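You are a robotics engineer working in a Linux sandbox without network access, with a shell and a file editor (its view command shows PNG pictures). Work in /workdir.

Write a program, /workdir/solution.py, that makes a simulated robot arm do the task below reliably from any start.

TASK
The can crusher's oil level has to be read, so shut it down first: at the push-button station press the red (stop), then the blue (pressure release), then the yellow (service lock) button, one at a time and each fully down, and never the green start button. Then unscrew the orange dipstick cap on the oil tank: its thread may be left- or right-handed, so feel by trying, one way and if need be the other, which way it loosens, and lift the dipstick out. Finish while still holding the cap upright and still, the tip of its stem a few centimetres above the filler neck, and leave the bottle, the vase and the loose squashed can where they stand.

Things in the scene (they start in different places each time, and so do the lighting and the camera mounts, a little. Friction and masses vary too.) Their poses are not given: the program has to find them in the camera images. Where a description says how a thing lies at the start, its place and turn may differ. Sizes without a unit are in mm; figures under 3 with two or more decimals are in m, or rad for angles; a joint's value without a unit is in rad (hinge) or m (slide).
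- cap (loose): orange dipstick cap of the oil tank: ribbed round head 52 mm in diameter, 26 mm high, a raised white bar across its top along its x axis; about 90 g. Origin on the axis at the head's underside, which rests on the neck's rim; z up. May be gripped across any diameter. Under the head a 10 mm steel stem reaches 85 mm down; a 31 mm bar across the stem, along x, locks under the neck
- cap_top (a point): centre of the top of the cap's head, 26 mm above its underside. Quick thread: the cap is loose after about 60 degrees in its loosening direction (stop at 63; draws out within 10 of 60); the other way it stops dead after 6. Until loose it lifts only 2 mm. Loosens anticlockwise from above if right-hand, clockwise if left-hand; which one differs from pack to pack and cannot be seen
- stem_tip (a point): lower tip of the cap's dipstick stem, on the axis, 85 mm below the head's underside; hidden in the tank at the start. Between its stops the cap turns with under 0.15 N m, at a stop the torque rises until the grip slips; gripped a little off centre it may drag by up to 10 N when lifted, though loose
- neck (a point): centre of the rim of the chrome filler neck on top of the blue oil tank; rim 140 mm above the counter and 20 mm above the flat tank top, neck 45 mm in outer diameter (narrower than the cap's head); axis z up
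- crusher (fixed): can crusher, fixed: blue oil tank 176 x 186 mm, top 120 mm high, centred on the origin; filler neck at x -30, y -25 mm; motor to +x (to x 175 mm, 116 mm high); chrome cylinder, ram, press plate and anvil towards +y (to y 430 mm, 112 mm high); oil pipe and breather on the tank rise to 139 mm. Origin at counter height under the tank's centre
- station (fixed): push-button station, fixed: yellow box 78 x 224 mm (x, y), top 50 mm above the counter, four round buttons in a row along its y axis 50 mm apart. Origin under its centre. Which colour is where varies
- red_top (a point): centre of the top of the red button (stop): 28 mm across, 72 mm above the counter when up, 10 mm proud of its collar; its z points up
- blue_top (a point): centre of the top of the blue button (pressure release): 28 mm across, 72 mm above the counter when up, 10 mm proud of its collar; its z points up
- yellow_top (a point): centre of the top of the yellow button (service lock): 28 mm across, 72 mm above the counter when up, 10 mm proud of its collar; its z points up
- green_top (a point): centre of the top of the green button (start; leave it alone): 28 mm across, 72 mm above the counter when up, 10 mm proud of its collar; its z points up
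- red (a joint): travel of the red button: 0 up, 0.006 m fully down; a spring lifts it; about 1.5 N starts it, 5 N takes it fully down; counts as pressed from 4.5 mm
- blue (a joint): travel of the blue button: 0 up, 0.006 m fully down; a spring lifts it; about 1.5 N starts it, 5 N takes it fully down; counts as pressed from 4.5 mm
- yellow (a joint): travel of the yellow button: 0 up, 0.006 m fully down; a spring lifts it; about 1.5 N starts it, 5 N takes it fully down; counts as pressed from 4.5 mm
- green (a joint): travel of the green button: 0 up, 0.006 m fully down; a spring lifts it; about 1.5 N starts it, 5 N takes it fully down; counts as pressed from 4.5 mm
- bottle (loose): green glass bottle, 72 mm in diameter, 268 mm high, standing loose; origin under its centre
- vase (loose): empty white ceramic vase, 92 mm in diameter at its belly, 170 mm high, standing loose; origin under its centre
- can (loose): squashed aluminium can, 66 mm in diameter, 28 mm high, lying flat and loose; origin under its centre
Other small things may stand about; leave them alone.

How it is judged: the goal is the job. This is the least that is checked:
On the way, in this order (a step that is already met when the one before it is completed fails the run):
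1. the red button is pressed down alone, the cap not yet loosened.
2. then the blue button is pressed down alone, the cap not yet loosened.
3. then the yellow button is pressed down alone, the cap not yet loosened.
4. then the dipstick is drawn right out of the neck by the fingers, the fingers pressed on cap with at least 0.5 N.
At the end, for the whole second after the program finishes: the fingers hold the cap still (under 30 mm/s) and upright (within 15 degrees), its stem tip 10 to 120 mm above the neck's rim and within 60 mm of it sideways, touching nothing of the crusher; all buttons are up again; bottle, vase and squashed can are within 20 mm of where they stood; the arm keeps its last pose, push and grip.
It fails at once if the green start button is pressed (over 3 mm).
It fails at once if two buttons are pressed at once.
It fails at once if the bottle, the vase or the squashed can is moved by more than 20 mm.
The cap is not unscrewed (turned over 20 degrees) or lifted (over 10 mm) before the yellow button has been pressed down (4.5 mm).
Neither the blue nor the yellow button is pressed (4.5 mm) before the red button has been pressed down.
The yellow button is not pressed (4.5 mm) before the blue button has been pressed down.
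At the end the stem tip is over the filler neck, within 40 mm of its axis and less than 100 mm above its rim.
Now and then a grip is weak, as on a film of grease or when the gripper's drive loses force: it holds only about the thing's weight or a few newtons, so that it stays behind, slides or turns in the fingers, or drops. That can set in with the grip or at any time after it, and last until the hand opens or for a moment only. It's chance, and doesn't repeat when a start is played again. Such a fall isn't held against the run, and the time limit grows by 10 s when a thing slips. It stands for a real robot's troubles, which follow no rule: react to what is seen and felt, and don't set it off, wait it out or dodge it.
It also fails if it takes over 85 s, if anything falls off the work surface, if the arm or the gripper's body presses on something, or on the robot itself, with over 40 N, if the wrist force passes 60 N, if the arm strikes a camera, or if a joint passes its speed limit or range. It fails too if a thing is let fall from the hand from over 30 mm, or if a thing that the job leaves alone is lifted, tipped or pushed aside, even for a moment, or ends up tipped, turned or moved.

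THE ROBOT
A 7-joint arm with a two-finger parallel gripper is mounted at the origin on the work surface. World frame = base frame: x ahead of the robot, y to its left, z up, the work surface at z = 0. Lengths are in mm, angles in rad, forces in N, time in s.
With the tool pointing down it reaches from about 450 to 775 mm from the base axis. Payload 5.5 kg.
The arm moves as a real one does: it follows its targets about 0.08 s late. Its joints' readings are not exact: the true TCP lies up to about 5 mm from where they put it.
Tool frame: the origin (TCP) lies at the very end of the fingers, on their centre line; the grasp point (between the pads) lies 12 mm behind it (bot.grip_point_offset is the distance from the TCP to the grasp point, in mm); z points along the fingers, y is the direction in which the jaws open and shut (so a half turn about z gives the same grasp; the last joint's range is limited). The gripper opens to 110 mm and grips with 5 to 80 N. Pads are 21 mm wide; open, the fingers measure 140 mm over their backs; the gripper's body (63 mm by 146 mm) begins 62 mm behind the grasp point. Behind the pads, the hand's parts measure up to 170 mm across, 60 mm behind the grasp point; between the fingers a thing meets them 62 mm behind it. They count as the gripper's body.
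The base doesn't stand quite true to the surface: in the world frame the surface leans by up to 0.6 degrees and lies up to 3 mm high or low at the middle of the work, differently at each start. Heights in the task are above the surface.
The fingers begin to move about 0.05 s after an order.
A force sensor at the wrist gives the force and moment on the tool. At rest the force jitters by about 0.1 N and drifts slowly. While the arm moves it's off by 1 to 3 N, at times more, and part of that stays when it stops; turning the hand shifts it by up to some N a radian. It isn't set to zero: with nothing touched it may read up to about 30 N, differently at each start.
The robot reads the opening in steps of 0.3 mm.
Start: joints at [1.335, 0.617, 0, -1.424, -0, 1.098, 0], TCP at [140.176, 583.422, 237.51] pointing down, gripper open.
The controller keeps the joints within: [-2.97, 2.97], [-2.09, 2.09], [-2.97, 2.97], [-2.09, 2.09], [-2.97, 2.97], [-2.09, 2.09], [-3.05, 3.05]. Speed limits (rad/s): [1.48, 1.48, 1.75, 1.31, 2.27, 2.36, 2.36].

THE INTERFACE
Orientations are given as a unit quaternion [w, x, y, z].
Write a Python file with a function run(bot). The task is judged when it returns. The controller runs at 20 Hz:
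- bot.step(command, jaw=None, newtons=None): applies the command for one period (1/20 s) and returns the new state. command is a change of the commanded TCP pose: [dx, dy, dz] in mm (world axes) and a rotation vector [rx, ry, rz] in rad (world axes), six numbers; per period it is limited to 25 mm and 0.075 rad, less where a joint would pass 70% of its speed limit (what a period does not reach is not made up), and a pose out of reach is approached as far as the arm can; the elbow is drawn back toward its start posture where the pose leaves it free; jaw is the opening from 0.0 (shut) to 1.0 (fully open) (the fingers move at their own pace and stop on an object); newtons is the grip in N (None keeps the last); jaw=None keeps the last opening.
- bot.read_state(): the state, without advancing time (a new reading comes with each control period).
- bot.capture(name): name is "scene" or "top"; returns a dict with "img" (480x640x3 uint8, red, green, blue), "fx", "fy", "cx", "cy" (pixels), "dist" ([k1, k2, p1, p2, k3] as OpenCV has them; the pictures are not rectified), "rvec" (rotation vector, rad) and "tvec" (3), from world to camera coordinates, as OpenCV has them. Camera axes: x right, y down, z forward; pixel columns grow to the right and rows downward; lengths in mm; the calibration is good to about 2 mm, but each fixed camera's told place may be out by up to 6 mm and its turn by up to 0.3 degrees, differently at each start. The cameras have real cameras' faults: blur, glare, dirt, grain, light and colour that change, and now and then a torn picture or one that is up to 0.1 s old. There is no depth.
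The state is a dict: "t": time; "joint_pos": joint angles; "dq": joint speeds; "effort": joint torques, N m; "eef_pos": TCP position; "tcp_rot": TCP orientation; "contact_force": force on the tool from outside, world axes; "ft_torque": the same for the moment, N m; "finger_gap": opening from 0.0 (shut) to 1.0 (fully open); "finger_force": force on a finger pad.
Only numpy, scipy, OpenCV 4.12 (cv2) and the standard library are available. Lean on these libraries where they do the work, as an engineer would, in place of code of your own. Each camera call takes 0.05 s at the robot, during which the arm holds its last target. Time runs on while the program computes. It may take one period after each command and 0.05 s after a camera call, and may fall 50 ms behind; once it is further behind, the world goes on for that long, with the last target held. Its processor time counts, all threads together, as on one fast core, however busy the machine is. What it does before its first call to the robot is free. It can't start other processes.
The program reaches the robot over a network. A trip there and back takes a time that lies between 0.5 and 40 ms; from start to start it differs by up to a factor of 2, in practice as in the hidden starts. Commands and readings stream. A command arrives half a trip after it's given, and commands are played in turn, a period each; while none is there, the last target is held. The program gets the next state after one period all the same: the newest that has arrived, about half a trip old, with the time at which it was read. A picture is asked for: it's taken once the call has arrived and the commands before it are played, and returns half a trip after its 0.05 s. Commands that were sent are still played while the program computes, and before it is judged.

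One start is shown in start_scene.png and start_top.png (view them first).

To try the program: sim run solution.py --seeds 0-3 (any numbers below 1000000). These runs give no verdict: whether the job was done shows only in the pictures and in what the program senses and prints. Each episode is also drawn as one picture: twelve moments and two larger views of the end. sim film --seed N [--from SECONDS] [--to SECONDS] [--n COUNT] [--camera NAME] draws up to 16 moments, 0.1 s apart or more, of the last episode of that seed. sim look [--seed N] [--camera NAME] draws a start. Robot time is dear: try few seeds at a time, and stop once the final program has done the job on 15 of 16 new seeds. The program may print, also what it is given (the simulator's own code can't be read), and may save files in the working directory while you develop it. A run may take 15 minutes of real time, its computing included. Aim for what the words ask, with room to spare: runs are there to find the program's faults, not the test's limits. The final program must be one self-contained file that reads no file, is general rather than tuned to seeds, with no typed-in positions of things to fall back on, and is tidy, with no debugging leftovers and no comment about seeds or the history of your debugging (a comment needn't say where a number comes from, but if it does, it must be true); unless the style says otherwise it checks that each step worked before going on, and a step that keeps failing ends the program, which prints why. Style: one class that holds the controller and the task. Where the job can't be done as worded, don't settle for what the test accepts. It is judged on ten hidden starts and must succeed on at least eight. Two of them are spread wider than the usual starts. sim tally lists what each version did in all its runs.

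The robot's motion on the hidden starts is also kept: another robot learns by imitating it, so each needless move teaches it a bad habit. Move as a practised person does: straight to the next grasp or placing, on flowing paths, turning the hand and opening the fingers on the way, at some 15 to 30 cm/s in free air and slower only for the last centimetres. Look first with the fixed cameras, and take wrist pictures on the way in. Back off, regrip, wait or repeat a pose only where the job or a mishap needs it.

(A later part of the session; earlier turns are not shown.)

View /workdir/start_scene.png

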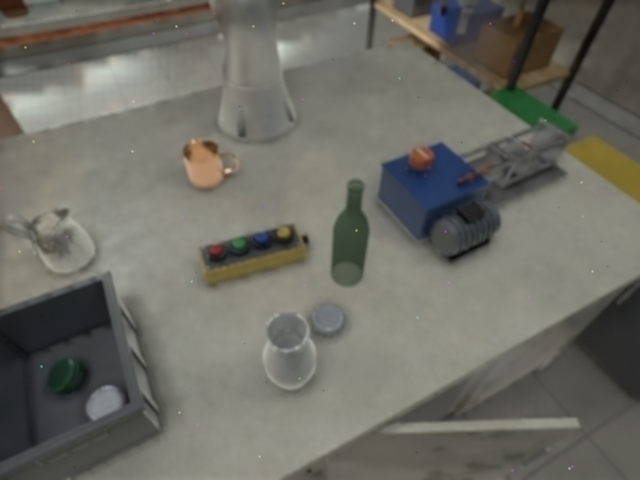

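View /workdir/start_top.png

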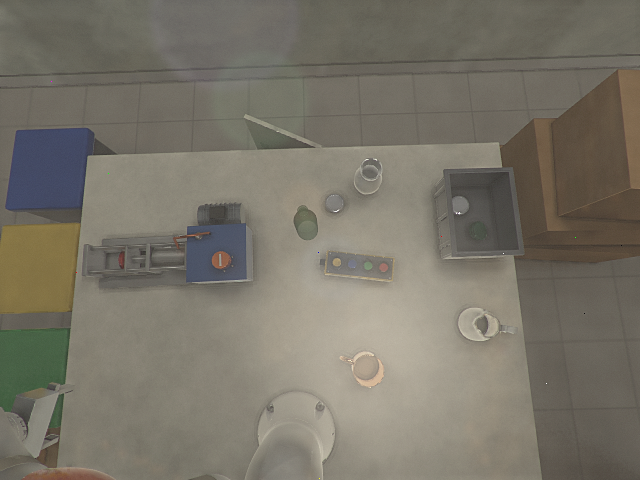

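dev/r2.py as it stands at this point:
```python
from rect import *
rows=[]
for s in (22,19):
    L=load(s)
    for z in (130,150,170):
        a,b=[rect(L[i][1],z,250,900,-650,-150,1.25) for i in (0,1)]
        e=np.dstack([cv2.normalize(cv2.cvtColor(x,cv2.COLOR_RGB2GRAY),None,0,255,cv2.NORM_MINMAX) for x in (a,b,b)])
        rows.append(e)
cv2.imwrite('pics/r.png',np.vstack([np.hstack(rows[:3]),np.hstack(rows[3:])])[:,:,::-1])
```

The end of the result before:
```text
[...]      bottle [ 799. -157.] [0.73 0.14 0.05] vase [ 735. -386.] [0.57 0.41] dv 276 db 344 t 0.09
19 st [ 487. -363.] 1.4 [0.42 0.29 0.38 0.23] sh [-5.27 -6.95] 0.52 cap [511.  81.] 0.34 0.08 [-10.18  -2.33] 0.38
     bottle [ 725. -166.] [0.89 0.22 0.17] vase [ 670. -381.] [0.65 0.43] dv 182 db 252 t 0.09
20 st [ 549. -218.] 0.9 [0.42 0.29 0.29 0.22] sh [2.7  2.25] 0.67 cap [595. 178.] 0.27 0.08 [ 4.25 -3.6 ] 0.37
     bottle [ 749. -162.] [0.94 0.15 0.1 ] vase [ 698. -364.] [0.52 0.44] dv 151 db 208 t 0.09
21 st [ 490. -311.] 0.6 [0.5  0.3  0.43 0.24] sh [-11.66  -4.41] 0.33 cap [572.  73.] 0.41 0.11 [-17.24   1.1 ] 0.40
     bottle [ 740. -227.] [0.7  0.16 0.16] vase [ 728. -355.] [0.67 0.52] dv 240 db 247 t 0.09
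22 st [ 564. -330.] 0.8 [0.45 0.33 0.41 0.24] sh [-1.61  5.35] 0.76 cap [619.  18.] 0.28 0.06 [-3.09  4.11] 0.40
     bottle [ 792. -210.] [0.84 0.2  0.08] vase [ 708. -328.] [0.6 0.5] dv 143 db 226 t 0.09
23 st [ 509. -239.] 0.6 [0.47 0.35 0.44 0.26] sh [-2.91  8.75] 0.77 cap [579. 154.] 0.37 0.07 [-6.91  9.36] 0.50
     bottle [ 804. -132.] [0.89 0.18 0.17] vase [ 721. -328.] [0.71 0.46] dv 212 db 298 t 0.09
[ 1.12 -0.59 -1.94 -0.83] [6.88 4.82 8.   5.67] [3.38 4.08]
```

```bash
cd /workdir; { sed '/^if __name__/,$d' dev/vis.py; cat <<'E'
import pickle
from scipy.spatial.transform import Rotation as Rot
class X(V):
    def step(s,p=None,yaw=None,jaw=None,n=None):
        p=s.p if p is None else np.array(p,float); yaw=s.yaw if yaw is None else yaw
        s.s=s.bot.step([*(p-s.p),0,0,yaw-s.yaw],jaw,n); s.p=p; s.yaw=yaw
        s.log.append(dict(s.s,cmd=p,yaw=yaw,tag=s.tag))
    def go(s,p,yaw,T,jaw=None,n=None):
        a=np.array([np.hypot(*s.p[:2]),np.arctan2(s.p[1],s.p[0]),s.p[2],s.yaw]); b=np.array([np.hypot(*p[:2]),np.arctan2(p[1],p[0]),p[2],yaw])
        for u in np.linspace(0,1,int(T*20)+1)[1:]:
            q=a+(b-a)*(3*u*u-2*u**3); s.step([q[0]*np.cos(q[1]),q[0]*np.sin(q[1]),q[2]],q[3],jaw,n)
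def run(bot):
    x=X(); x.bot=bot; x.log=[]; x.tag='go'
    st=bot.read_state(); x.p=st['eef_pos'].copy(); R=Rot.from_quat(np.roll(st['tcp_rot'],-1)).as_matrix(); x.yaw=np.arctan2(R[1,1],R[0,1])
    top,sc=x.look('top'),x.look('scene')
    p=x.find_buttons(top); p=p+0.4*x.button_shift(sc,p)[0]; c1=x.refine_cap(top,x.find_cap(top)[0][0])[0]; c=c1+0.4*(x.refine_cap(sc,c1)[0]-c1)
    pics=[]
    Y=np.pi/2
    x.go([*p[0],200],Y,4.5,0,20)
    for b in p[:3]:
        x.tag='go'; x.go([*b,x.p[2]],Y,0.7); x.go([*b,88],Y,1.0); x.tag='press'
        f0=x.s['contact_force'][2]
        while x.p[2]>52 and x.s['contact_force'][2]-f0<9: x.step(x.p-[0,0,0.6])
        for _ in range(6): x.step()
        pics.append(bot.capture('scene')); x.go([*b,92],Y,0.6)
    x.tag='go'; x.go([*x.p[:2],210],Y,1); x.go([*c,210],Y,2.2,0.8); pics+= [bot.capture('scene'),bot.capture('top')]
    x.go([*c,144],Y,1); pics+= [bot.capture('scene'),bot.capture('top')]
    x.tag='close'; f0=x.s['contact_force']
    for _ in range(30): x.step(jaw=0,n=10)
    x.tag='centre'
    for _ in range(30):
        f=x.s['contact_force']-f0; x.step(x.p+np.clip(0.01*f,-.3,.3)*[1,1,0])
    x.tag='grip'
    for _ in range(10): x.step(jaw=0,n=40)
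    m0=x.s['ft_torque'][2]
    for d in (1,-1):
        x.tag='turn%d'%d
        for k in range(130):
            f=x.s['contact_force']-f0; x.step(x.p+np.clip(0.01*f,-.3,.3),x.yaw+d*0.012)
            if k>10 and -d*(x.s['ft_torque'][2]-m0)>0.9: break
    pics+= [bot.capture('scene'),bot.capture('top')]
    pickle.dump((x.log,pics),open('/workdir/dev/e1.pkl','wb'))
E
} > dev/e1.py; sim run dev/e1.py --seeds 4
cat > dev/show.py <<'E'
import pickle,numpy as np,sys
np.set_printoptions(precision=2,suppress=True,linewidth=200,floatmode='fixed')
log,pics=pickle.load(open('dev/e1.pkl','rb'))
for i,s in enumerate(log):
    if s['tag']=='go' and i%8: continue
    if s['tag'][:4]=='turn' and i%2: continue
    print('%.2f'%s['t'],s['tag'],s['cmd'],s['eef_pos']-s['cmd'],'%.1f'%np.degrees(s['yaw']),s['contact_force'],s['ft_torque'],'%.1f %.1f'%(s['finger_gap']*110,s['finger_force']))
import cv2
cv2.imwrite('pics/r.png',np.vstack([np.hstack([pics[i]['img'] for i in r]) for r in ((0,3,4),(5,7,8))])[:,:,::-1])
E
python3 dev/show.py > dev/o.txt; head -c 29000 dev/o.txt
```

```bash
cd /workdir; tail -c +29000 dev/o.txt
```

View /workdir/pics/r.png

```text
seed 4: ran (33.52 s)
  peaks (forces smoothed over 0.04 s; joint_speed as a share of its limit): {'wrist_N': 55.23, 'joint_speed': 0.36}
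seed 4 drawn, picture: /workdir/pics/film_25_4.png
1 run
0.36 go [140.56 583.29 237.50] [-0.33  0.12  0.01] 166.5 [-7.05 -0.72 -1.97] [-0.05  0.21  0.07] 109.9 0.0
0.76 go [169.26 572.54 236.46] [-7.84  3.10  0.28] 164.3 [-8.68  0.21 -2.46] [-0.02  0.24  0.08] 1.1 0.0
1.16 go [234.31 541.53 234.00] [-13.07   6.98   0.47] 159.3 [-8.01  1.05 -0.77] [-0.01  0.22  0.09] 0.6 0.0
1.56 go [319.60 483.89 230.44] [-15.24  12.00   0.67] 152.1 [-6.41 -1.31 -3.00] [-0.01  0.21  0.07] 0.6 0.0
1.96 go [406.28 396.24 226.08] [-14.12  17.11   0.79] 143.2 [-7.06 -0.28 -0.95] [0.00 0.19 0.07] 0.6 0.0
2.36 go [476.29 282.52 221.25] [-10.15  20.96   0.85] 133.3 [-5.81 -1.60 -2.70] [-0.02  0.17  0.07] 0.6 0.0
2.76 go [517.05 154.34 216.26] [-4.60 22.37  0.86] 123.2 [-7.28 -0.35 -0.53] [-0.04  0.19  0.07] 0.6 0.0
3.16 go [525.13  27.63 211.43] [ 0.81 20.97  0.81] 113.3 [-5.89 -1.23 -0.62] [-0.06  0.20  0.05] 0.6 0.0
3.56 go [506.77 -82.63 207.07] [ 4.56 17.28  0.71] 104.4 [-5.90 -0.66 -1.38] [-0.07  0.20  0.06] 0.6 0.0
3.96 go [ 475.02 -166.41  203.51] [ 5.78 12.29  0.55] 97.2 [-7.40 -1.56 -3.39] [-0.07  0.20  0.05] 0.6 0.0
4.36 go [ 445.20 -219.41  201.05] [4.40 6.92 0.34] 92.1 [-7.02 -0.20 -2.83] [-0.05  0.25  0.04] 0.6 0.0
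4.76 go [ 430.87 -240.37  200.01] [0.95 1.32 0.07] 90.0 [-6.69 -0.99 -1.65] [-0.07  0.24  0.05] 0.6 0.0
5.16 go [ 430.67 -240.64  200.00] [-0.00 -0.00 -0.00] 90.0 [-6.54 -0.04 -2.06] [-0.03  0.22  0.05] 0.6 0.0
5.56 go [ 430.67 -240.64  199.19] [ 0.01 -0.01  0.76] 90.0 [-6.58  0.19 -1.58] [-0.01  0.23  0.04] 0.6 0.0
5.96 go [ 430.67 -240.64  152.37] [ 0.09 -0.05 11.14] 90.0 [-7.11 -0.45 -1.97] [-0.02  0.24  0.05] 0.6 0.0
6.36 go [ 430.67 -240.64   94.80] [-0.06  0.03  7.11] 90.0 [-7.95 -0.19 -3.53] [-0.02  0.25  0.04] 0.6 0.0
6.56 press [ 430.67 -240.64   87.40] [-0.13  0.07  0.92] 90.0 [-6.59  0.17 -2.57] [-0.03  0.23  0.06] 0.6 0.0
6.61 press [ 430.67 -240.64   86.80] [-0.08  0.04  0.76] 90.0 [-6.82 -0.08 -1.98] [-0.03  0.22  0.02] 0.6 0.0
6.66 press [ 430.67 -240.64   86.20] [-0.04  0.01  0.77] 90.0 [-6.96 -0.28 -1.98] [-0.02  0.24  0.07] 0.6 0.0
6.71 press [ 430.67 -240.64   85.60] [-0.02  0.00  0.80] 90.0 [-6.94 -0.28 -1.90] [-0.04  0.23  0.05] 0.6 0.0
6.76 press [ 430.67 -240.64   85.00] [-0.01 -0.00  0.81] 90.0 [-6.81  0.19 -2.39] [-0.02  0.22  0.05] 0.6 0.0
6.81 press [ 430.67 -240.64   84.40] [-0.00 -0.00  0.82] 90.0 [-7.08  0.14 -2.28] [-0.04  0.22  0.03] 0.6 0.0
6.86 press [ 430.67 -240.64   83.80] [-0.00 -0.01  0.82] 90.0 [-6.79 -0.02 -1.96] [-0.02  0.22  0.04] 0.6 0.0
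6.91 press [ 430.67 -240.64   83.20] [-0.00 -0.00  0.82] 90.0 [-6.51  0.25 -2.06] [-0.03  0.23  0.03] 0.6 0.0
6.96 press [ 430.67 -240.64   82.60] [ 0.00 -0.00  0.82] 90.0 [-6.51 -0.22 -1.70] [-0.03  0.23  0.03] 0.6 0.0
7.01 press [ 430.67 -240.64   82.00] [-0.00 -0.00  0.82] 90.0 [-6.22 -0.05 -1.98] [-0.04  0.22  0.05] 0.6 0.0
7.06 press [ 430.67 -240.64   81.40] [-0.00 -0.00  0.82] 90.0 [-6.74 -0.23 -1.70] [-0.03  0.24  0.04] 0.6 0.0
7.11 press [ 430.67 -240.64   80.80] [-0.00 -0.00  0.82] 90.0 [-7.00 -0.26 -2.27] [-0.04  0.23  0.05] 0.6 0.0
7.16 press [ 430.67 -240.64   80.20] [-0.00 -0.00  0.82] 90.0 [-6.65 -0.27 -1.95] [-0.02  0.21  0.03] 0.6 0.0
7.21 press [ 430.67 -240.64   79.60] [-0.00 -0.00  0.82] 90.0 [-6.65 -0.47 -2.08] [-0.03  0.23  0.05] 0.6 0.0
7.26 press [ 430.67 -240.64   79.00] [-0.00 -0.00  0.82] 90.0 [-6.63  0.09 -1.78] [-0.04  0.23  0.05] 0.6 0.0
7.31 press [ 430.67 -240.64   78.40] [-0.00 -0.00  0.82] 90.0 [-6.09 -0.12 -1.66] [-0.03  0.22  0.04] 0.6 0.0
7.36 press [ 430.67 -240.64   77.80] [-0.00 -0.00  0.82] 90.0 [-6.57 -0.11 -1.98] [-0.03  0.24  0.03] 0.6 0.0
7.41 press [ 430.67 -240.64   77.20] [ 0.00 -0.00  0.82] 90.0 [-6.54 -0.02 -2.23] [-0.03  0.23  0.04] 0.6 0.0
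7.46 press [ 430.67 -240.64   76.60] [-0.00 -0.00  0.82] 90.0 [-6.66  0.21 -1.82] [-0.03  0.24  0.03] 0.6 0.0
7.51 press [ 430.67 -240.64   76.00] [-0.00 -0.00  0.82] 90.0 [-6.61  0.01 -2.17] [-0.02  0.24  0.05] 0.6 0.0
7.56 press [ 430.67 -240.64   75.40] [-0.00 -0.00  0.82] 90.0 [-6.63  0.07 -1.92] [-0.00  0.23  0.05] 0.6 0.0
7.61 press [ 430.67 -240.64   74.80] [ 0.00 -0.01  0.83] 90.0 [-7.08  0.14 -0.23] [-0.03  0.30  0.05] 0.6 0.7
7.66 press [ 430.67 -240.64   74.20] [ 0.00 -0.01  0.84] 90.0 [-7.05  0.52  0.14] [-0.01  0.34  0.03] 0.6 0.9
7.71 press [ 430.67 -240.64   73.60] [-0.00 -0.01  0.85] 90.0 [-6.97  0.08  0.46] [0.01 0.35 0.06] 0.6 1.0
7.76 press [ 430.67 -240.64   73.00] [-0.00 -0.01  0.86] 90.0 [-6.98 -0.09  0.21] [-0.01  0.38  0.03] 0.6 1.2
7.81 press [ 430.67 -240.64   72.40] [-0.01 -0.01  0.86] 90.0 [-7.19  0.05  0.37] [-0.00  0.39  0.05] 0.6 1.4
7.86 press [ 430.67 -240.64   71.80] [-0.01 -0.01  0.87] 90.0 [-7.35  0.41  1.08] [0.02 0.41 0.04] 0.6 1.6
7.91 press [ 430.67 -240.64   71.20] [-0.01 -0.01  0.87] 90.0 [-7.63  0.76  1.21] [0.01 0.44 0.02] 0.6 1.7
7.96 press [ 430.67 -240.64   70.60] [-0.02 -0.01  0.88] 90.0 [-8.09  0.86  1.75] [0.00 0.48 0.04] 0.6 1.9
8.01 press [ 430.67 -240.64   70.00] [-0.02 -0.01  0.88] 90.0 [-8.03  0.63  2.18] [0.00 0.49 0.03] 0.6 2.1
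8.06 press [ 430.67 -240.64   69.40] [-0.02 -0.01  0.88] 90.0 [-7.77  0.37  2.37] [0.02 0.53 0.04] 0.6 2.2
8.11 press [ 430.67 -240.64   68.80] [-0.02 -0.01  0.89] 90.0 [-8.66  0.42  4.67] [-0.03  0.65  0.03] 0.6 3.6
8.16 press [ 430.67 -240.64   68.20] [-0.02 -0.05  1.05] 90.0 [-13.28   2.57  27.80] [0.40 1.64 0.04] 0.6 15.0
8.21 press [ 430.67 -240.64   68.20] [ 0.01 -0.07  0.77] 90.0 [-16.96   4.86  43.53] [0.76 2.35 0.04] 0.6 23.0
8.26 press [ 430.67 -240.64   68.20] [ 0.02 -0.07  0.74] 90.0 [-17.96   5.77  46.04] [0.87 2.55 0.04] 0.6 24.1
8.31 press [ 430.67 -240.64   68.20] [ 0.03 -0.08  0.75] 90.0 [-17.99   5.45  45.16] [0.88 2.54 0.03] 0.6 23.6
8.36 press [ 430.67 -240.64   68.20] [ 0.03 -0.07  0.76] 90.0 [-18.14   5.83  44.68] [0.87 2.54 0.03] 0.6 23.3
8.41 press [ 430.67 -240.64   68.20] [ 0.03 -0.07  0.76] 90.0 [-18.10   5.63  44.54] [0.88 2.54 0.02] 0.6 23.2
8.46 press [ 430.67 -240.64   68.20] [ 0.03 -0.07  0.76] 90.0 [-18.05   5.46  44.46] [0.88 2.55 0.03] 0.6 23.2
8.56 press [ 430.67 -240.64   68.67] [ 0.01 -0.05  0.33] 90.0 [-17.78   5.43  42.54] [0.84 2.47 0.02] 0.6 22.5
8.61 press [ 430.67 -240.64   69.96] [-0.01 -0.04 -0.71] 90.0 [-14.70   3.81  28.08] [0.60 1.91 0.02] 0.6 15.3
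8.66 press [ 430.67 -240.64   71.92] [-0.03 -0.00 -1.97] 90.0 [-8.07  0.95  1.42] [0.11 0.55 0.04] 0.6 2.3
8.71 press [ 430.67 -240.64   74.37] [-0.05  0.02 -2.98] 90.0 [-7.49  0.80  0.99] [0.03 0.40 0.04] 0.6 1.9
8.76 press [ 430.67 -240.64   77.15] [-0.04  0.02 -3.60] 90.0 [-7.02  0.88 -0.55] [0.06 0.32 0.06] 0.6 1.2
8.81 press [ 430.67 -240.64   80.10] [-0.04  0.00 -3.94] 90.0 [-6.57 -0.07 -2.26] [-0.04  0.22  0.06] 0.6 0.0
8.86 press [ 430.67 -240.64   83.05] [-0.03 -0.01 -4.05] 90.0 [-6.98 -0.10 -2.24] [-0.03  0.24  0.04] 0.6 0.0
8.91 press [ 430.67 -240.64   85.83] [-0.01 -0.00 -3.91] 90.0 [-6.37  0.69 -1.99] [-0.03  0.23  0.05] 0.6 0.0
8.96 press [ 430.67 -240.64   88.28] [ 0.01  0.00 -3.53] 90.0 [-5.87  0.20 -1.64] [-0.02  0.23  0.04] 0.6 0.0
9.01 press [ 430.67 -240.64   90.24] [ 0.05  0.03 -2.92] 90.0 [-6.75 -0.50 -1.85] [-0.01  0.22  0.05] 0.6 0.0
9.06 press [ 430.67 -240.64   91.53] [ 0.05 -0.02 -2.08] 90.0 [-6.89 -0.01 -0.93] [-0.04  0.23  0.04] 0.6 0.0
9.11 press [ 430.67 -240.64   92.00] [ 0.06 -0.03 -1.02] 90.0 [-6.60 -0.42 -0.78] [-0.01  0.24  0.05] 0.6 0.0
9.21 go [ 429.86 -234.95   92.00] [ 0.67 -4.55 -0.01] 90.0 [-6.70 -2.25 -1.29] [-0.17  0.24  0.04] 0.6 0.0
9.61 go [ 412.44 -162.08   92.00] [  3.93 -12.37  -0.00] 90.0 [-6.09 -0.18 -2.35] [0.02 0.22 0.05] 0.6 0.0
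10.01 go [ 405.93 -144.06   91.58] [0.01 0.04 0.23] 90.0 [-6.65 -0.25 -1.71] [-0.03  0.23  0.04] 0.6 0.0
10.41 go [ 405.93 -144.06   89.41] [-0.00 -0.00  0.40] 90.0 [-7.22  0.02 -2.37] [-0.02  0.25  0.04] 0.6 0.0
10.81 go [ 405.93 -144.06   88.00] [-0.01 -0.00  0.06] 90.0 [-6.92 -0.36 -2.36] [-0.03  0.25  0.03] 0.6 0.0
10.86 press [ 405.93 -144.06   87.40] [-0.00 -0.00  0.57] 90.0 [-6.73 -0.07 -1.57] [-0.03  0.22  0.06] 0.6 0.0
10.91 press [ 405.93 -144.06   86.80] [ 0.02 -0.01  0.79] 90.0 [-6.94 -0.11 -1.82] [-0.02  0.24  0.05] 0.6 0.0
10.96 press [ 405.93 -144.06   86.20] [ 0.02 -0.01  0.83] 90.0 [-6.61 -0.06 -1.86] [-0.01  0.24  0.06] 0.6 0.0
11.01 press [ 405.93 -144.06   85.60] [ 0.01 -0.00  0.83] 90.0 [-6.99  0.27 -1.91] [-0.02  0.22  0.05] 0.6 0.0
11.06 press [ 405.93 -144.06   85.00] [ 0.00 -0.00  0.83] 90.0 [-6.82  0.44 -1.87] [-0.03  0.24  0.05] 0.6 0.0
11.11 press [ 405.93 -144.06   84.40] [ 0.00 -0.00  0.83] 90.0 [-6.84 -0.18 -2.11] [-0.04  0.22  0.04] 0.6 0.0
11.16 press [ 405.93 -144.06   83.80] [-0.00 -0.01  0.82] 90.0 [-6.87 -0.21 -1.79] [-0.04  0.23  0.05] 0.6 0.0
11.21 press [ 405.93 -144.06   83.20] [-0.00  0.00  0.82] 90.0 [-6.91 -0.08 -2.03] [-0.03  0.23  0.05] 0.6 0.0
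11.26 press [ 405.93 -144.06   82.60] [-0.00  0.00  0.82] 90.0 [-6.87  0.04 -1.69] [-0.03  0.25  0.04] 0.6 0.0
11.31 press [ 405.93 -144.06   82.00] [-0.00 -0.00  0.82] 90.0 [-6.73 -0.16 -2.20] [-0.01  0.22  0.03] 0.6 0.0
11.36 press [ 405.93 -144.06   81.40] [-0.00 -0.00  0.82] 90.0 [-7.01 -0.17 -2.15] [-0.02  0.24  0.04] 0.6 0.0
11.41 press [ 405.93 -144.06   80.80] [ 0.00 -0.00  0.82] 90.0 [-6.98  0.23 -2.12] [-0.02  0.24  0.04] 0.6 0.0
11.46 press [ 405.93 -144.06   80.20] [-0.00 -0.00  0.82] 90.0 [-6.65  0.08 -1.97] [-0.02  0.26  0.04] 0.6 0.0
11.51 press [ 405.93 -144.06   79.60] [-0.00 -0.00  0.82] 90.0 [-6.42  0.24 -2.22] [-0.04  0.25  0.05] 0.6 0.0
11.56 press [ 405.93 -144.06   79.00] [-0.00 -0.00  0.82] 90.0 [-7.04 -0.02 -2.03] [-0.03  0.24  0.05] 0.6 0.0
11.61 press [ 405.93 -144.06   78.40] [-0.00 -0.00  0.82] 90.0 [-6.92 -0.13 -2.09] [-0.02  0.24  0.06] 0.6 0.0
11.66 press [ 405.93 -144.06   77.80] [-0.00 -0.00  0.82] 90.0 [-6.37  0.29 -2.08] [-0.03  0.22  0.03] 0.6 0.0
11.71 press [ 405.93 -144.06   77.20] [0.00 0.00 0.82] 90.0 [-6.37  0.12 -2.15] [-0.02  0.23  0.04] 0.6 0.0
11.76 press [ 405.93 -144.06   76.60] [-0.00  0.00  0.82] 90.0 [-6.72  0.24 -2.13] [-0.04  0.22  0.03] 0.6 0.0
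11.81 press [ 405.93 -144.06   76.00] [ 0.00 -0.00  0.82] 90.0 [-6.42  0.00 -1.67] [-0.02  0.23  0.03] 0.6 0.0
11.86 press [ 405.93 -144.06   75.40] [ 0.00 -0.00  0.82] 90.0 [-6.81 -0.21 -1.75] [-0.01  0.22  0.06] 0.6 0.0
11.91 press [ 405.93 -144.06   74.80] [-0.00 -0.00  0.82] 90.0 [-7.30 -0.29 -0.39] [-0.05  0.27  0.03] 0.6 0.7
11.96 press [ 405.93 -144.06   74.20] [-0.00 -0.01  0.84] 90.0 [-7.13 -0.15  0.25] [-0.05  0.33  0.05] 0.6 0.9
12.01 press [ 405.93 -144.06   73.60] [-0.00 -0.01  0.84] 90.0 [-7.16 -0.41  0.31] [-0.07  0.34  0.04] 0.6 1.0
12.06 press [ 405.93 -144.06   73.00] [-0.01 -0.01  0.85] 90.0 [-7.66 -0.11  0.30] [-0.04  0.39  0.05] 0.6 1.2
12.11 press [ 405.93 -144.06   72.40] [-0.01 -0.01  0.85] 90.0 [-7.47 -0.31  0.67] [-0.07  0.41  0.04] 0.6 1.4
12.16 press [ 405.93 -144.06   71.80] [-0.01 -0.01  0.85] 90.0 [-7.62  0.01  1.31] [-0.06  0.42  0.04] 0.6 1.6
12.21 press [ 405.93 -144.06   71.20] [-0.02 -0.01  0.86] 90.0 [-8.13 -0.02  1.39] [-0.05  0.44  0.06] 0.6 1.7
12.26 press [ 405.93 -144.06   70.60] [-0.02 -0.02  0.86] 90.0 [-7.63  0.64  1.82] [-0.07  0.46  0.04] 0.6 1.9
12.31 press [ 405.93 -144.06   70.00] [-0.02 -0.02  0.86] 90.0 [-8.11 -0.31  2.02] [-0.07  0.49  0.02] 0.6 2.1
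12.36 press [ 405.93 -144.06   69.40] [-0.03 -0.02  0.87] 90.0 [-7.87 -0.26  2.74] [-0.05  0.52  0.06] 0.6 2.2
12.41 press [ 405.93 -144.06   68.80] [-0.03 -0.02  0.87] 90.0 [-8.36 -0.31  4.56] [-0.10  0.59  0.02] 0.6 3.3
12.46 press [ 405.93 -144.06   68.20] [-0.03 -0.04  1.00] 90.0 [-13.43   1.29  30.62] [0.07 1.63 0.01] 0.6 16.3
12.51 press [ 405.93 -144.06   68.20] [-0.00 -0.05  0.68] 90.0 [-17.23   2.51  49.56] [0.32 2.38 0.03] 0.6 25.9
12.56 press [ 405.93 -144.06   68.20] [ 0.01 -0.08  0.63] 90.0 [-18.83   3.01  53.11] [0.37 2.66 0.01] 0.6 27.6
12.61 press [ 405.93 -144.06   68.20] [ 0.00 -0.12  0.64] 90.0 [-19.07   2.46  52.21] [0.22 2.71 0.01] 0.6 27.1
12.66 press [ 405.93 -144.06   68.20] [ 0.00 -0.12  0.65] 90.0 [-19.12   2.37  51.66] [0.19 2.72 0.03] 0.6 26.9
12.71 press [ 405.93 -144.06   68.20] [ 0.00 -0.12  0.66] 90.0 [-19.16   2.26  51.40] [0.19 2.72 0.03] 0.6 26.7
12.76 press [ 405.93 -144.06   68.20] [ 0.00 -0.12  0.66] 90.0 [-18.98   2.39  51.46] [0.18 2.71 0.01] 0.6 26.7
12.86 press [ 405.93 -144.06   68.67] [-0.02 -0.10  0.22] 90.0 [-18.79   2.29  49.59] [0.16 2.68 0.02] 0.6 25.9
12.91 press [ 405.93 -144.06   69.96] [-0.04 -0.10 -0.79] 90.0 [-15.79   1.02  33.50] [0.03 2.07 0.02] 0.6 18.0
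12.96 press [ 405.93 -144.06   71.92] [-0.06 -0.07 -2.01] 90.0 [-9.05 -0.31  1.36] [-0.14  0.65  0.06] 0.6 2.3
13.01 press [ 405.93 -144.06   74.37] [-0.07 -0.03 -3.00] 90.0 [-7.68 -0.67  1.50] [-0.20  0.48  0.03] 0.6 1.9
13.06 press [ 405.93 -144.06   77.15] [-0.07 -0.04 -3.61] 90.0 [-8.03 -0.81 -0.14] [-0.16  0.41  0.04] 0.6 1.2
13.11 press [ 405.93 -144.06   80.10] [-0.05 -0.03 -3.95] 90.0 [-6.55  0.15 -2.85] [-0.04  0.21  0.05] 0.6 0.0
13.16 press [ 405.93 -144.06   83.05] [-0.01  0.03 -4.05] 90.0 [-6.24 -0.41 -3.07] [-0.01  0.24  0.03] 0.6 0.0
13.21 press [ 405.93 -144.06   85.83] [-0.00  0.01 -3.91] 90.0 [-6.05  0.48 -2.44] [-0.03  0.23  0.05] 0.6 0.0
13.26 press [ 405.93 -144.06   88.28] [ 0.01 -0.00 -3.53] 90.0 [-6.71  0.57 -1.87] [-0.00  0.24  0.05] 0.6 0.0
13.31 press [ 405.93 -144.06   90.24] [ 0.03 -0.01 -2.92] 90.0 [-7.08  0.50 -1.10] [-0.03  0.22  0.05] 0.6 0.0
13.36 press [ 405.93 -144.06   91.53] [ 0.04 -0.02 -2.09] 90.0 [-7.59  0.29 -1.54] [-0.04  0.24  0.05] 0.6 0.0
13.41 press [ 405.93 -144.06   92.00] [ 0.05 -0.04 -1.03] 90.0 [-6.64  0.25 -1.26] [-0.04  0.22  0.03] 0.6 0.0
13.66 go [ 410.10 -157.75   92.00] [-1.68  5.82  0.01] 90.0 [-7.72  0.94 -1.58] [0.02 0.24 0.05] 0.6 0.0
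14.06 go [ 418.21 -191.58   92.00] [-0.66  3.26 -0.00] 90.0 [-6.56 -0.43 -2.44] [-0.10  0.22  0.04] 0.6 0.0
14.46 go [ 418.35 -192.31   90.87] [ 0.00 -0.01  0.35] 90.0 [-6.83 -0.34 -1.74] [-0.03  0.22  0.05] 0.6 0.0
14.86 go [ 418.35 -192.31   88.62] [-0.00  0.00  0.34] 90.0 [-6.78 -0.19 -2.06] [-0.02  0.24  0.04] 0.6 0.0
15.16 press [ 418.35 -192.31   87.40] [-0.00 -0.00  0.57] 90.0 [-6.76 -0.29 -2.05] [-0.02  0.22  0.04] 0.6 0.0
15.21 press [ 418.35 -192.31   86.80] [ 0.01 -0.03  0.80] 90.0 [-6.39 -0.21 -1.92] [-0.03  0.23  0.03] 0.6 0.0
15.26 press [ 418.35 -192.31   86.20] [ 0.00 -0.03  0.83] 90.0 [-6.45 -0.39 -1.86] [-0.03  0.23  0.04] 0.6 0.0
15.31 press [ 418.35 -192.31   85.60] [ 0.00 -0.01  0.83] 90.0 [-6.27 -0.14 -2.42] [-0.02  0.23  0.04] 0.6 0.0
15.36 press [ 418.35 -192.31   85.00] [0.02 0.03 0.83] 90.0 [-6.59 -0.46 -2.27] [-0.02  0.22  0.04] 0.6 0.0
15.41 press [ 418.35 -192.31   84.40] [0.00 0.00 0.82] 90.0 [-6.74 -0.33 -1.90] [-0.01  0.22  0.05] 0.6 0.0
15.46 press [ 418.35 -192.31   83.80] [-0.00  0.00  0.82] 90.0 [-7.13  0.02 -1.78] [-0.04  0.23  0.04] 0.6 0.0
15.51 press [ 418.35 -192.31   83.20] [-0.00 -0.00  0.82] 90.0 [-6.80 -0.18 -2.27] [-0.03  0.23  0.04] 0.6 0.0
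15.56 press [ 418.35 -192.31   82.60] [-0.00  0.00  0.82] 90.0 [-6.83 -0.45 -2.09] [-0.02  0.23  0.03] 0.6 0.0
15.61 press [ 418.35 -192.31   82.00] [-0.00 -0.00  0.82] 90.0 [-6.76 -0.02 -2.03] [-0.02  0.24  0.05] 0.6 0.0
15.66 press [ 418.35 -192.31   81.40] [-0.00 -0.00  0.82] 90.0 [-6.76 -0.39 -2.13] [-0.03  0.23  0.04] 0.6 0.0
15.71 press [ 418.35 -192.31   80.80] [-0.00 -0.00  0.82] 90.0 [-6.88 -0.52 -1.86] [-0.03  0.25  0.06] 0.6 0.0
15.76 press [ 418.35 -192.31   80.20] [-0.00 -0.00  0.82] 90.0 [-6.55  0.01 -1.97] [-0.02  0.24  0.07] 0.6 0.0
15.81 press [ 418.35 -192.31   79.60] [-0.01 -0.01  0.82] 90.0 [-7.12 -0.02 -1.77] [-0.02  0.23  0.06] 0.6 0.0
15.86 press [ 418.35 -192.31   79.00] [-0.00 -0.01  0.82] 90.0 [-6.81 -0.45 -1.64] [-0.01  0.23  0.05] 0.6 0.0
15.91 press [ 418.35 -192.31   78.40] [0.00 0.01 0.82] 90.0 [-6.91 -0.14 -2.10] [-0.02  0.23  0.04] 0.6 0.0
15.96 press [ 418.35 -192.31   77.80] [0.00 0.00 0.82] 90.0 [-6.60 -0.08 -2.28] [-0.02  0.22  0.04] 0.6 0.0
16.01 press [ 418.35 -192.31   77.20] [-0.00 -0.00  0.82] 90.0 [-6.89 -0.47 -2.25] [-0.05  0.24  0.04] 0.6 0.0
16.06 press [ 418.35 -192.31   76.60] [-0.00 -0.00  0.82] 90.0 [-7.21 -0.45 -1.98] [-0.03  0.23  0.05] 0.6 0.0
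16.11 press [ 418.35 -192.31   76.00] [-0.00 -0.00  0.82] 90.0 [-6.77 -0.15 -2.25] [-0.02  0.24  0.03] 0.6 0.0
16.16 press [ 418.35 -192.31   75.40] [-0.00 -0.00  0.82] 90.0 [-6.69 -0.04 -2.02] [-0.02  0.25  0.05] 0.6 0.0
16.21 press [ 418.35 -192.31   74.80] [-0.00 -0.00  0.82] 90.0 [-7.72 -0.09 -0.71] [-0.05  0.30  0.05] 0.6 0.7
16.26 press [ 418.35 -192.31   74.20] [-0.00 -0.01  0.84] 90.0 [-7.09 -0.16 -0.26] [-0.03  0.34  0.04] 0.6 0.9
16.31 press [ 418.35 -192.31   73.60] [-0.01 -0.01  0.85] 90.0 [-7.48 -0.30 -0.16] [-0.04  0.36  0.05] 0.6 1.0
16.36 press [ 418.35 -192.31   73.00] [-0.01 -0.01  0.85] 90.0 [-7.84 -0.04  0.18] [-0.06  0.38  0.04] 0.6 1.2
16.41 press [ 418.35 -192.31   72.40] [-0.01 -0.01  0.85] 90.0 [-7.78  0.13  0.62] [-0.05  0.41  0.05] 0.6 1.4
16.46 press [ 418.35 -192.31   71.80] [-0.02 -0.01  0.86] 90.0 [-7.97 -0.18  1.00] [-0.04  0.41  0.03] 0.6 1.5
16.51 press [ 418.35 -192.31   71.20] [-0.02 -0.02  0.86] 90.0 [-7.96  0.05  1.53] [-0.05  0.45  0.03] 0.6 1.7
16.56 press [ 418.35 -192.31   70.60] [-0.02 -0.02  0.87] 90.0 [-8.08 -0.53  1.70] [-0.05  0.49  0.03] 0.6 1.9
16.61 press [ 418.35 -192.31   70.00] [-0.02 -0.02  0.87] 90.0 [-7.60 -0.58  1.96] [-0.04  0.50  0.04] 0.6 2.1
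16.66 press [ 418.35 -192.31   69.40] [-0.03 -0.02  0.88] 90.0 [-8.06 -0.22  2.28] [-0.04  0.53  0.03] 0.6 2.2
16.71 press [ 418.35 -192.31   68.80] [-0.03 -0.02  0.88] 90.0 [-7.97 -0.07  2.94] [-0.06  0.55  0.04] 0.6 2.5
16.76 press [ 418.35 -192.31   68.20] [-0.03 -0.05  1.01] 90.0 [-13.07   1.84  28.00] [0.20 1.58 0.02] 0.6 15.0
16.81 press [ 418.35 -192.31   68.20] [-0.00 -0.07  0.71] 90.0 [-17.33   3.42  45.60] [0.50 2.33 0.02] 0.6 23.9
16.86 press [ 418.35 -192.31   68.20] [ 0.01 -0.07  0.66] 90.0 [-18.07   4.15  48.49] [0.60 2.56 0.03] 0.6 25.2
16.91 press [ 418.35 -192.31   68.20] [ 0.01 -0.08  0.68] 90.0 [-18.33   3.92  47.68] [0.61 2.56 0.03] 0.6 24.8
16.96 press [ 418.35 -192.31   68.20] [ 0.00 -0.11  0.69] 90.0 [-18.59   3.70  47.38] [0.53 2.61 0.02] 0.6 24.5
17.01 press [ 418.35 -192.31   68.20] [-0.01 -0.13  0.69] 90.0 [-18.77   3.15  47.07] [0.43 2.64 0.03] 0.6 24.4
17.06 press [ 418.35 -192.31   68.20] [-0.01 -0.13  0.69] 90.0 [-18.77   2.98  46.64] [0.42 2.66 0.02] 0.6 24.4
17.16 press [ 418.35 -192.31   68.67] [-0.03 -0.12  0.26] 90.0 [-18.65   3.09  45.04] [0.41 2.60 0.01] 0.6 23.6
17.21 press [ 418.35 -192.31   69.96] [-0.05 -0.10 -0.77] 90.0 [-15.33   1.90  29.74] [0.18 2.01 0.02] 0.6 16.1
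17.26 press [ 418.35 -192.31   71.92] [-0.06 -0.05 -2.01] 90.0 [-8.60 -0.39  1.21] [-0.09  0.64  0.03] 0.6 2.3
17.31 press [ 418.35 -192.31   74.37] [-0.06 -0.01 -3.00] 90.0 [-8.21 -0.07  1.23] [-0.08  0.45  0.05] 0.6 1.9
17.36 press [ 418.35 -192.31   77.15] [-0.05 -0.01 -3.61] 90.0 [-7.31  0.15  0.34] [-0.05  0.37  0.04] 0.6 1.2
17.41 press [ 418.35 -192.31   80.10] [-0.03  0.00 -3.95] 90.0 [-6.67 -0.64 -2.12] [-0.03  0.23  0.04] 0.6 0.0
17.46 press [ 418.35 -192.31   83.05] [-0.02  0.01 -4.05] 90.0 [-6.49 -1.19 -2.64] [-0.03  0.23  0.04] 0.6 0.0
17.51 press [ 418.35 -192.31   85.83] [-0.01  0.00 -3.91] 90.0 [-6.65  0.45 -1.56] [-0.03  0.24  0.04] 0.6 0.0
17.56 press [ 418.35 -192.31   88.28] [ 0.01 -0.01 -3.53] 90.0 [-6.69  0.65 -1.33] [-0.01  0.24  0.04] 0.6 0.0
17.61 press [ 418.35 -192.31   90.24] [ 0.02 -0.02 -2.92] 90.0 [-6.38 -0.40 -1.38] [-0.00  0.23  0.05] 0.6 0.0
17.66 press [ 418.35 -192.31   91.53] [ 0.03 -0.05 -2.08] 90.0 [-6.03 -0.37 -1.45] [0.00 0.21 0.06] 0.6 0.0
17.71 press [ 418.35 -192.31   92.00] [ 0.06 -0.02 -1.02] 90.0 [-6.32  0.07 -1.30] [-0.01  0.22  0.04] 0.6 0.0
18.11 go [ 418.35 -192.31  133.54] [ -0.05   0.03 -11.18] 90.0 [-5.50 -0.07 -2.44] [-0.02  0.23  0.04] 0.6 0.0
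18.51 go [ 418.35 -192.31  197.73] [ 0.08 -0.05 -8.87] 90.0 [-6.15 -0.33 -0.98] [-0.02  0.24  0.05] 0.6 0.0
18.91 go [ 423.13 -186.13  210.00] [-2.54 -3.36  0.03] 90.0 [-7.41 -1.17 -1.90] [-0.09  0.28  0.05] 45.7 0.0
19.31 go [ 453.26 -141.12  210.00] [ -6.31 -10.47   0.00] 90.0 [-6.01 -1.99 -2.11] [-0.08  0.23  0.06] 88.0 0.0
19.71 go [490.35 -61.88 210.00] [ -5.82 -15.39   0.00] 90.0 [-7.29 -0.73 -2.66] [-0.04  0.20  0.06] 88.0 0.0
20.11 go [514.13  32.70 210.00] [ -2.67 -16.20   0.00] 90.0 [-5.81  0.64 -2.33] [-0.02  0.22  0.03] 88.0 0.0
20.51 go [519.70 113.12 210.00] [ -0.02 -11.47  -0.00] 90.0 [-6.79  0.36 -1.50] [0.03 0.21 0.04] 88.0 0.0
20.91 go [518.32 146.75 210.00] [ 0.07 -1.25 -0.01] 90.0 [-7.05  0.60 -1.93] [0.07 0.25 0.06] 88.0 0.0
21.41 go [518.32 146.75 186.77] [0.06 0.01 6.26] 90.0 [-6.54 -0.13 -1.77] [-0.02  0.22  0.05] 88.0 0.0
21.81 go [518.32 146.75 150.86] [-0.03 -0.01  4.95] 90.0 [-7.50 -0.22 -2.33] [-0.02  0.24  0.06] 88.0 0.0
22.17 close [518.32 146.75 144.00] [-0.03 -0.01 -0.04] 90.0 [-6.59  0.12 -1.97] [-0.01  0.23  0.04] 88.0 0.0
22.22 close [518.32 146.75 144.00] [-0.01 -0.00 -0.02] 90.0 [-6.54  0.15 -2.02] [-0.03  0.20  0.07] 78.9 0.0
22.27 close [518.32 146.75 144.00] [-0.01 -0.01 -0.01] 90.0 [-7.70 -2.72 -1.81] [-0.22  0.36  0.04] 62.3 0.0
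22.32 close [518.32 146.75 144.00] [-0.02 -0.94  0.15] 90.0 [ -8.68 -21.13  11.75] [-4.41  0.61 -0.17] 57.0 10.2
22.37 close [518.32 146.75 144.00] [ 0.04 -1.34  0.18] 90.0 [ -8.27 -20.08  11.17] [-4.37  0.61 -0.14] 56.2 10.1
22.42 close [518.32 146.75 144.00] [ 0.06 -1.40  0.19] 90.0 [ -9.10 -19.96  11.17] [-4.35  0.58 -0.15] 55.9 10.1
22.47 close [518.32 146.75 144.00] [ 0.06 -1.41  0.19] 90.0 [ -9.13 -20.04  11.30] [-4.33  0.59 -0.15] 55.9 10.1
22.52 close [518.32 146.75 144.00] [ 0.06 -1.41  0.19] 90.0 [ -9.01 -19.99  11.29] [-4.34  0.59 -0.15] 55.9 10.1
22.57 close [518.32 146.75 144.00] [ 0.06 -1.41  0.19] 90.0 [ -9.09 -20.01  11.14] [-4.32  0.59 -0.14] 55.9 10.1
22.62 close [518.32 146.75 144.00] [ 0.07 -1.41  0.19] 90.0 [ -9.29 -19.82  11.39] [-4.33  0.59 -0.13] 55.9 10.1
22.67 close [518.32 146.75 144.00] [ 0.07 -1.41  0.19] 90.0 [ -9.06 -19.88  11.27] [-4.33  0.59 -0.15] 55.9 10.1
22.72 close [518.32 146.75 144.00] [ 0.07 -1.41  0.19] 90.0 [ -9.29 -20.09  11.45] [-4.34  0.58 -0.13] 55.9 10.1
22.77 close [518.32 146.75 144.00] [ 0.07 -1.41  0.19] 90.0 [ -9.08 -19.77  11.36] [-4.34  0.59 -0.15] 55.9 10.1
22.82 close [518.32 146.75 144.00] [ 0.07 -1.41  0.19] 90.0 [ -8.97 -20.00  11.27] [-4.34  0.59 -0.15] 55.9 10.1
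22.87 close [518.32 146.75 144.00] [ 0.07 -1.41  0.19] 90.0 [ -9.21 -19.69  11.52] [-4.33  0.60 -0.15] 55.9 10.1
22.92 close [518.32 146.75 144.00] [ 0.07 -1.41  0.19] 90.0 [ -9.13 -19.96  11.39] [-4.33  0.61 -0.14] 55.9 10.1
22.97 close [518.32 146.75 144.00] [ 0.07 -1.41  0.20] 90.0 [ -9.08 -19.93  11.48] [-4.35  0.58 -0.13] 55.9 10.1
23.02 close [518.32 146.75 144.00] [ 0.07 -1.41  0.20] 90.0 [ -9.28 -19.92  11.57] [-4.33  0.59 -0.14] 55.9 10.1
23.07 close [518.32 146.75 144.00] [ 0.07 -1.41  0.20] 90.0 [ -9.09 -19.96  11.20] [-4.34  0.59 -0.13] 55.9 10.1
23.12 close [518.32 146.75 144.00] [ 0.07 -1.41  0.20] 90.0 [ -9.20 -20.13  11.51] [-4.34  0.59 -0.14] 55.9 10.1
23.17 close [518.32 146.75 144.00] [ 0.07 -1.41  0.20] 90.0 [ -9.25 -19.91  11.32] [-4.35  0.60 -0.13] 55.9 10.1
23.22 close [518.32 146.75 144.00] [ 0.07 -1.41  0.20] 90.0 [ -8.97 -19.93  11.44] [-4.35  0.59 -0.13] 55.9 10.1
23.27 close [518.32 146.75 144.00] [ 0.07 -1.41  0.20] 90.0 [ -9.19 -20.15  11.56] [-4.34  0.57 -0.13] 55.9 10.1
23.32 close [518.32 146.75 144.00] [ 0.07 -1.41  0.20] 90.0 [ -8.93 -19.94  11.48] [-4.33  0.60 -0.16] 55.9 10.1
23.37 close [518.32 146.75 144.00] [ 0.07 -1.41  0.20] 90.0 [ -9.43 -20.30  11.39] [-4.34  0.59 -0.15] 55.9 10.1
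23.42 close [518.32 146.75 144.00] [ 0.07 -1.41  0.20] 90.0 [ -9.34 -19.88  11.25] [-4.33  0.60 -0.13] 55.9 10.1
23.47 close [518.32 146.75 144.00] [ 0.07 -1.41  0.20] 90.0 [ -9.24 -20.09  11.44] [-4.36  0.59 -0.16] 55.9 10.1
23.52 close [518.32 146.75 144.00] [ 0.07 -1.41  0.20] 90.0 [ -9.04 -20.00  11.51] [-4.34  0.59 -0.15] 55.9 10.1
23.57 close [518.32 146.75 144.00] [ 0.07 -1.41  0.20] 90.0 [ -9.16 -19.98  11.65] [-4.34  0.61 -0.14] 55.9 10.1
23.62 close [518.32 146.75 144.00] [ 0.07 -1.41  0.20] 90.0 [ -9.13 -19.99  11.23] [-4.33  0.58 -0.14] 55.9 10.1
23.67 centre [518.29 146.55 144.00] [ 0.10 -1.22  0.20] 90.0 [ -9.19 -19.87  11.27] [-4.33  0.58 -0.16] 55.9 10.1
23.72 centre [518.26 146.35 144.00] [ 0.11 -1.13  0.20] 90.0 [ -8.86 -19.93  11.46] [-4.34  0.56 -0.14] 55.6 10.1
23.77 centre [518.24 146.14 144.00] [ 0.12 -1.12  0.20] 90.0 [ -8.69 -19.98  11.42] [-4.34  0.53 -0.15] 55.3 10.1
23.82 centre [518.22 145.94 144.00] [ 0.13 -1.13  0.20] 90.0 [ -8.60 -20.10  11.14] [-4.34  0.50 -0.14] 55.1 10.1
23.87 centre [518.20 145.74 144.00] [ 0.14 -1.14  0.20] 90.0 [ -8.44 -20.15  11.10] [-4.30  0.47 -0.13] 54.5 10.1
23.92 centre [518.18 145.53 144.00] [ 0.15 -1.15  0.20] 90.0 [ -8.30 -20.22  10.88] [-4.32  0.46 -0.11] 54.2 10.1
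23.97 centre [518.16 145.32 144.00] [ 0.16 -1.14  0.21] 90.0 [ -8.18 -19.84  10.84] [-4.33  0.45 -0.12] 54.0 10.1
24.02 centre [518.15 145.12 144.00] [ 0.16 -1.13  0.21] 90.0 [ -8.04 -19.95  10.82] [-4.28  0.39 -0.13] 53.4 10.1
24.07 centre [518.13 144.92 144.00] [ 0.17 -1.13  0.21] 90.0 [ -7.71 -19.94  11.06] [-4.30  0.39 -0.12] 53.1 10.1
24.12 centre [518.12 144.71 144.00] [ 0.17 -1.12  0.21] 90.0 [ -7.98 -20.12  10.81] [-4.29  0.38 -0.13] 52.6 10.1
24.17 centre [518.11 144.51 144.00] [ 0.18 -1.12  0.21] 90.0 [ -7.91 -19.90  10.53] [-4.28  0.37 -0.10] 52.3 10.1
24.22 centre [518.09 144.31 144.00] [ 0.18 -1.12  0.21] 90.0 [ -8.01 -20.00  10.50] [-4.29  0.36 -0.13] 51.8 10.1
24.27 centre [518.08 144.10 144.00] [ 0.19 -1.05  0.21] 90.0 [ -7.85 -17.30   9.48] [-3.71  0.34 -0.10] 51.8 10.1
24.32 centre [518.07 143.92 144.00] [ 0.19 -0.93  0.21] 90.0 [ -7.59 -15.16   9.25] [-3.33  0.31 -0.09] 51.8 10.1
24.37 centre [518.06 143.77 144.00] [ 0.20 -0.82  0.21] 90.0 [ -7.36 -13.19   8.57] [-2.96  0.27 -0.10] 51.8 10.1
24.42 centre [518.05 143.63 144.00] [ 0.21 -0.72  0.21] 90.0 [ -7.34 -11.92   7.54] [-2.66  0.22 -0.11] 51.8 10.1
24.47 centre [518.04 143.51 144.00] [ 0.21 -0.64  0.21] 90.0 [ -6.60 -10.72   7.29] [-2.42  0.18 -0.10] 51.8 10.1
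24.52 centre [518.04 143.40 144.00] [ 0.21 -0.56  0.21] 90.0 [-6.61 -9.33  6.63] [-2.19  0.15 -0.10] 51.8 10.1
24.57 centre [518.04 143.30 144.00] [ 0.21 -0.49  0.21] 90.0 [-6.51 -8.28  6.39] [-1.96  0.13 -0.08] 51.8 10.1
24.62 centre [518.04 143.21 144.00] [ 0.21 -0.42  0.21] 90.0 [-6.60 -7.57  5.84] [-1.73  0.12 -0.08] 51.8 10.1
24.67 centre [518.04 143.13 144.00] [ 0.22 -0.36  0.20] 90.0 [-6.54 -6.63  5.71] [-1.56  0.10 -0.07] 51.8 10.1
24.72 centre [518.04 143.06 144.00] [ 0.22 -0.33  0.20] 90.0 [-6.16 -5.87  5.59] [-1.39  0.10 -0.07] 51.8 10.0
24.77 centre [518.04 143.00 144.00] [ 0.22 -0.29  0.20] 90.0 [-6.03 -5.47  5.25] [-1.29  0.07 -0.04] 51.8 10.0
24.82 centre [518.05 142.94 144.00] [ 0.22 -0.26  0.20] 90.0 [-6.07 -4.83  4.98] [-1.15  0.10 -0.05] 51.8 10.0
24.87 centre [518.05 142.89 144.00] [ 0.22 -0.24  0.20] 90.0 [-6.21 -4.65  4.48] [-1.07  0.08 -0.06] 51.8 10.0
24.92 centre [518.06 142.84 144.00] [ 0.22 -0.22  0.20] 90.0 [-6.34 -4.05  4.45] [-0.95  0.09 -0.07] 51.8 10.0
24.97 centre [518.06 142.80 144.00] [ 0.22 -0.20  0.20] 90.0 [-6.13 -4.07  4.42] [-0.92  0.07 -0.06] 51.8 10.0
25.02 centre [518.06 142.75 144.00] [ 0.22 -0.18  0.20] 90.0 [-6.17 -3.83  4.43] [-0.84  0.07 -0.03] 51.8 10.0
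25.07 centre [518.07 142.71 144.00] [ 0.22 -0.16  0.19] 90.0 [-6.22 -3.30  4.02] [-0.79  0.06 -0.04] 51.8 10.0
25.12 centre [518.07 142.67 144.00] [ 0.22 -0.14  0.19] 90.0 [-6.09 -3.00  4.08] [-0.72  0.08 -0.04] 51.8 10.0
25.17 grip [518.07 142.67 144.00] [ 0.23 -0.19  0.20] 90.0 [-6.46 -3.26  4.57] [-0.72  0.08 -0.03] 51.2 40.0
25.22 grip [518.07 142.67 144.00] [ 0.23 -0.19  0.20] 90.0 [-6.43 -3.18  4.55] [-0.73  0.07 -0.04] 51.2 40.0
25.27 grip [518.07 142.67 144.00] [ 0.23 -0.19  0.20] 90.0 [-6.00 -3.27  4.49] [-0.72  0.06 -0.03] 51.2 40.0
25.32 grip [518.07 142.67 144.00] [ 0.23 -0.19  0.20] 90.0 [-6.27 -3.12  4.11] [-0.74  0.07 -0.04] 51.2 40.0
25.37 grip [518.07 142.67 144.00] [ 0.23 -0.19  0.20] 90.0 [-6.19 -3.34  4.39] [-0.74  0.05 -0.04] 51.2 40.0
25.42 grip [518.07 142.67 144.00] [ 0.23 -0.19  0.20] 90.0 [-6.28 -3.23  4.45] [-0.75  0.07 -0.03] 51.2 40.0
25.47 grip [518.07 142.67 144.00] [ 0.23 -0.19  0.20] 90.0 [-6.35 -3.18  4.51] [-0.73  0.08 -0.03] 51.2 40.0
25.52 grip [518.07 142.67 144.00] [ 0.23 -0.19  0.20] 90.0 [-6.23 -3.34  4.10] [-0.73  0.07 -0.03] 51.2 40.0
25.57 grip [518.07 142.67 144.00] [ 0.23 -0.19  0.20] 90.0 [-6.20 -3.33  4.51] [-0.75  0.06 -0.02] 51.2 40.0
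25.62 grip [518.07 142.67 144.00] [ 0.23 -0.19  0.20] 90.0 [-6.35 -3.15  4.39] [-0.74  0.06 -0.03] 51.2 40.0
25.72 turn1 [518.09 142.59 144.14] [ 0.23 -0.21  0.09] 91.4 [-5.00 -4.77  2.10] [-1.12 -0.15 -0.08] 51.2 40.0
25.82 turn1 [518.11 142.48 144.22] [ 0.22 -0.33  0.05] 92.8 [-4.20 -6.88 -0.06] [-1.58 -0.28 -0.10] 51.2 40.0
25.92 turn1 [518.16 142.32 144.27] [ 0.21 -0.45  0.04] 94.1 [-3.73 -8.25 -0.65] [-1.98 -0.44 -0.11] 51.2 40.0
26.02 turn1 [518.22 142.14 144.31] [ 0.22 -0.55  0.02] 95.5 [-3.40 -9.68 -1.02] [-2.36 -0.54 -0.13] 51.2 40.0
26.12 turn1 [518.29 141.94 144.33] [ 0.24 -0.64  0.02] 96.
```

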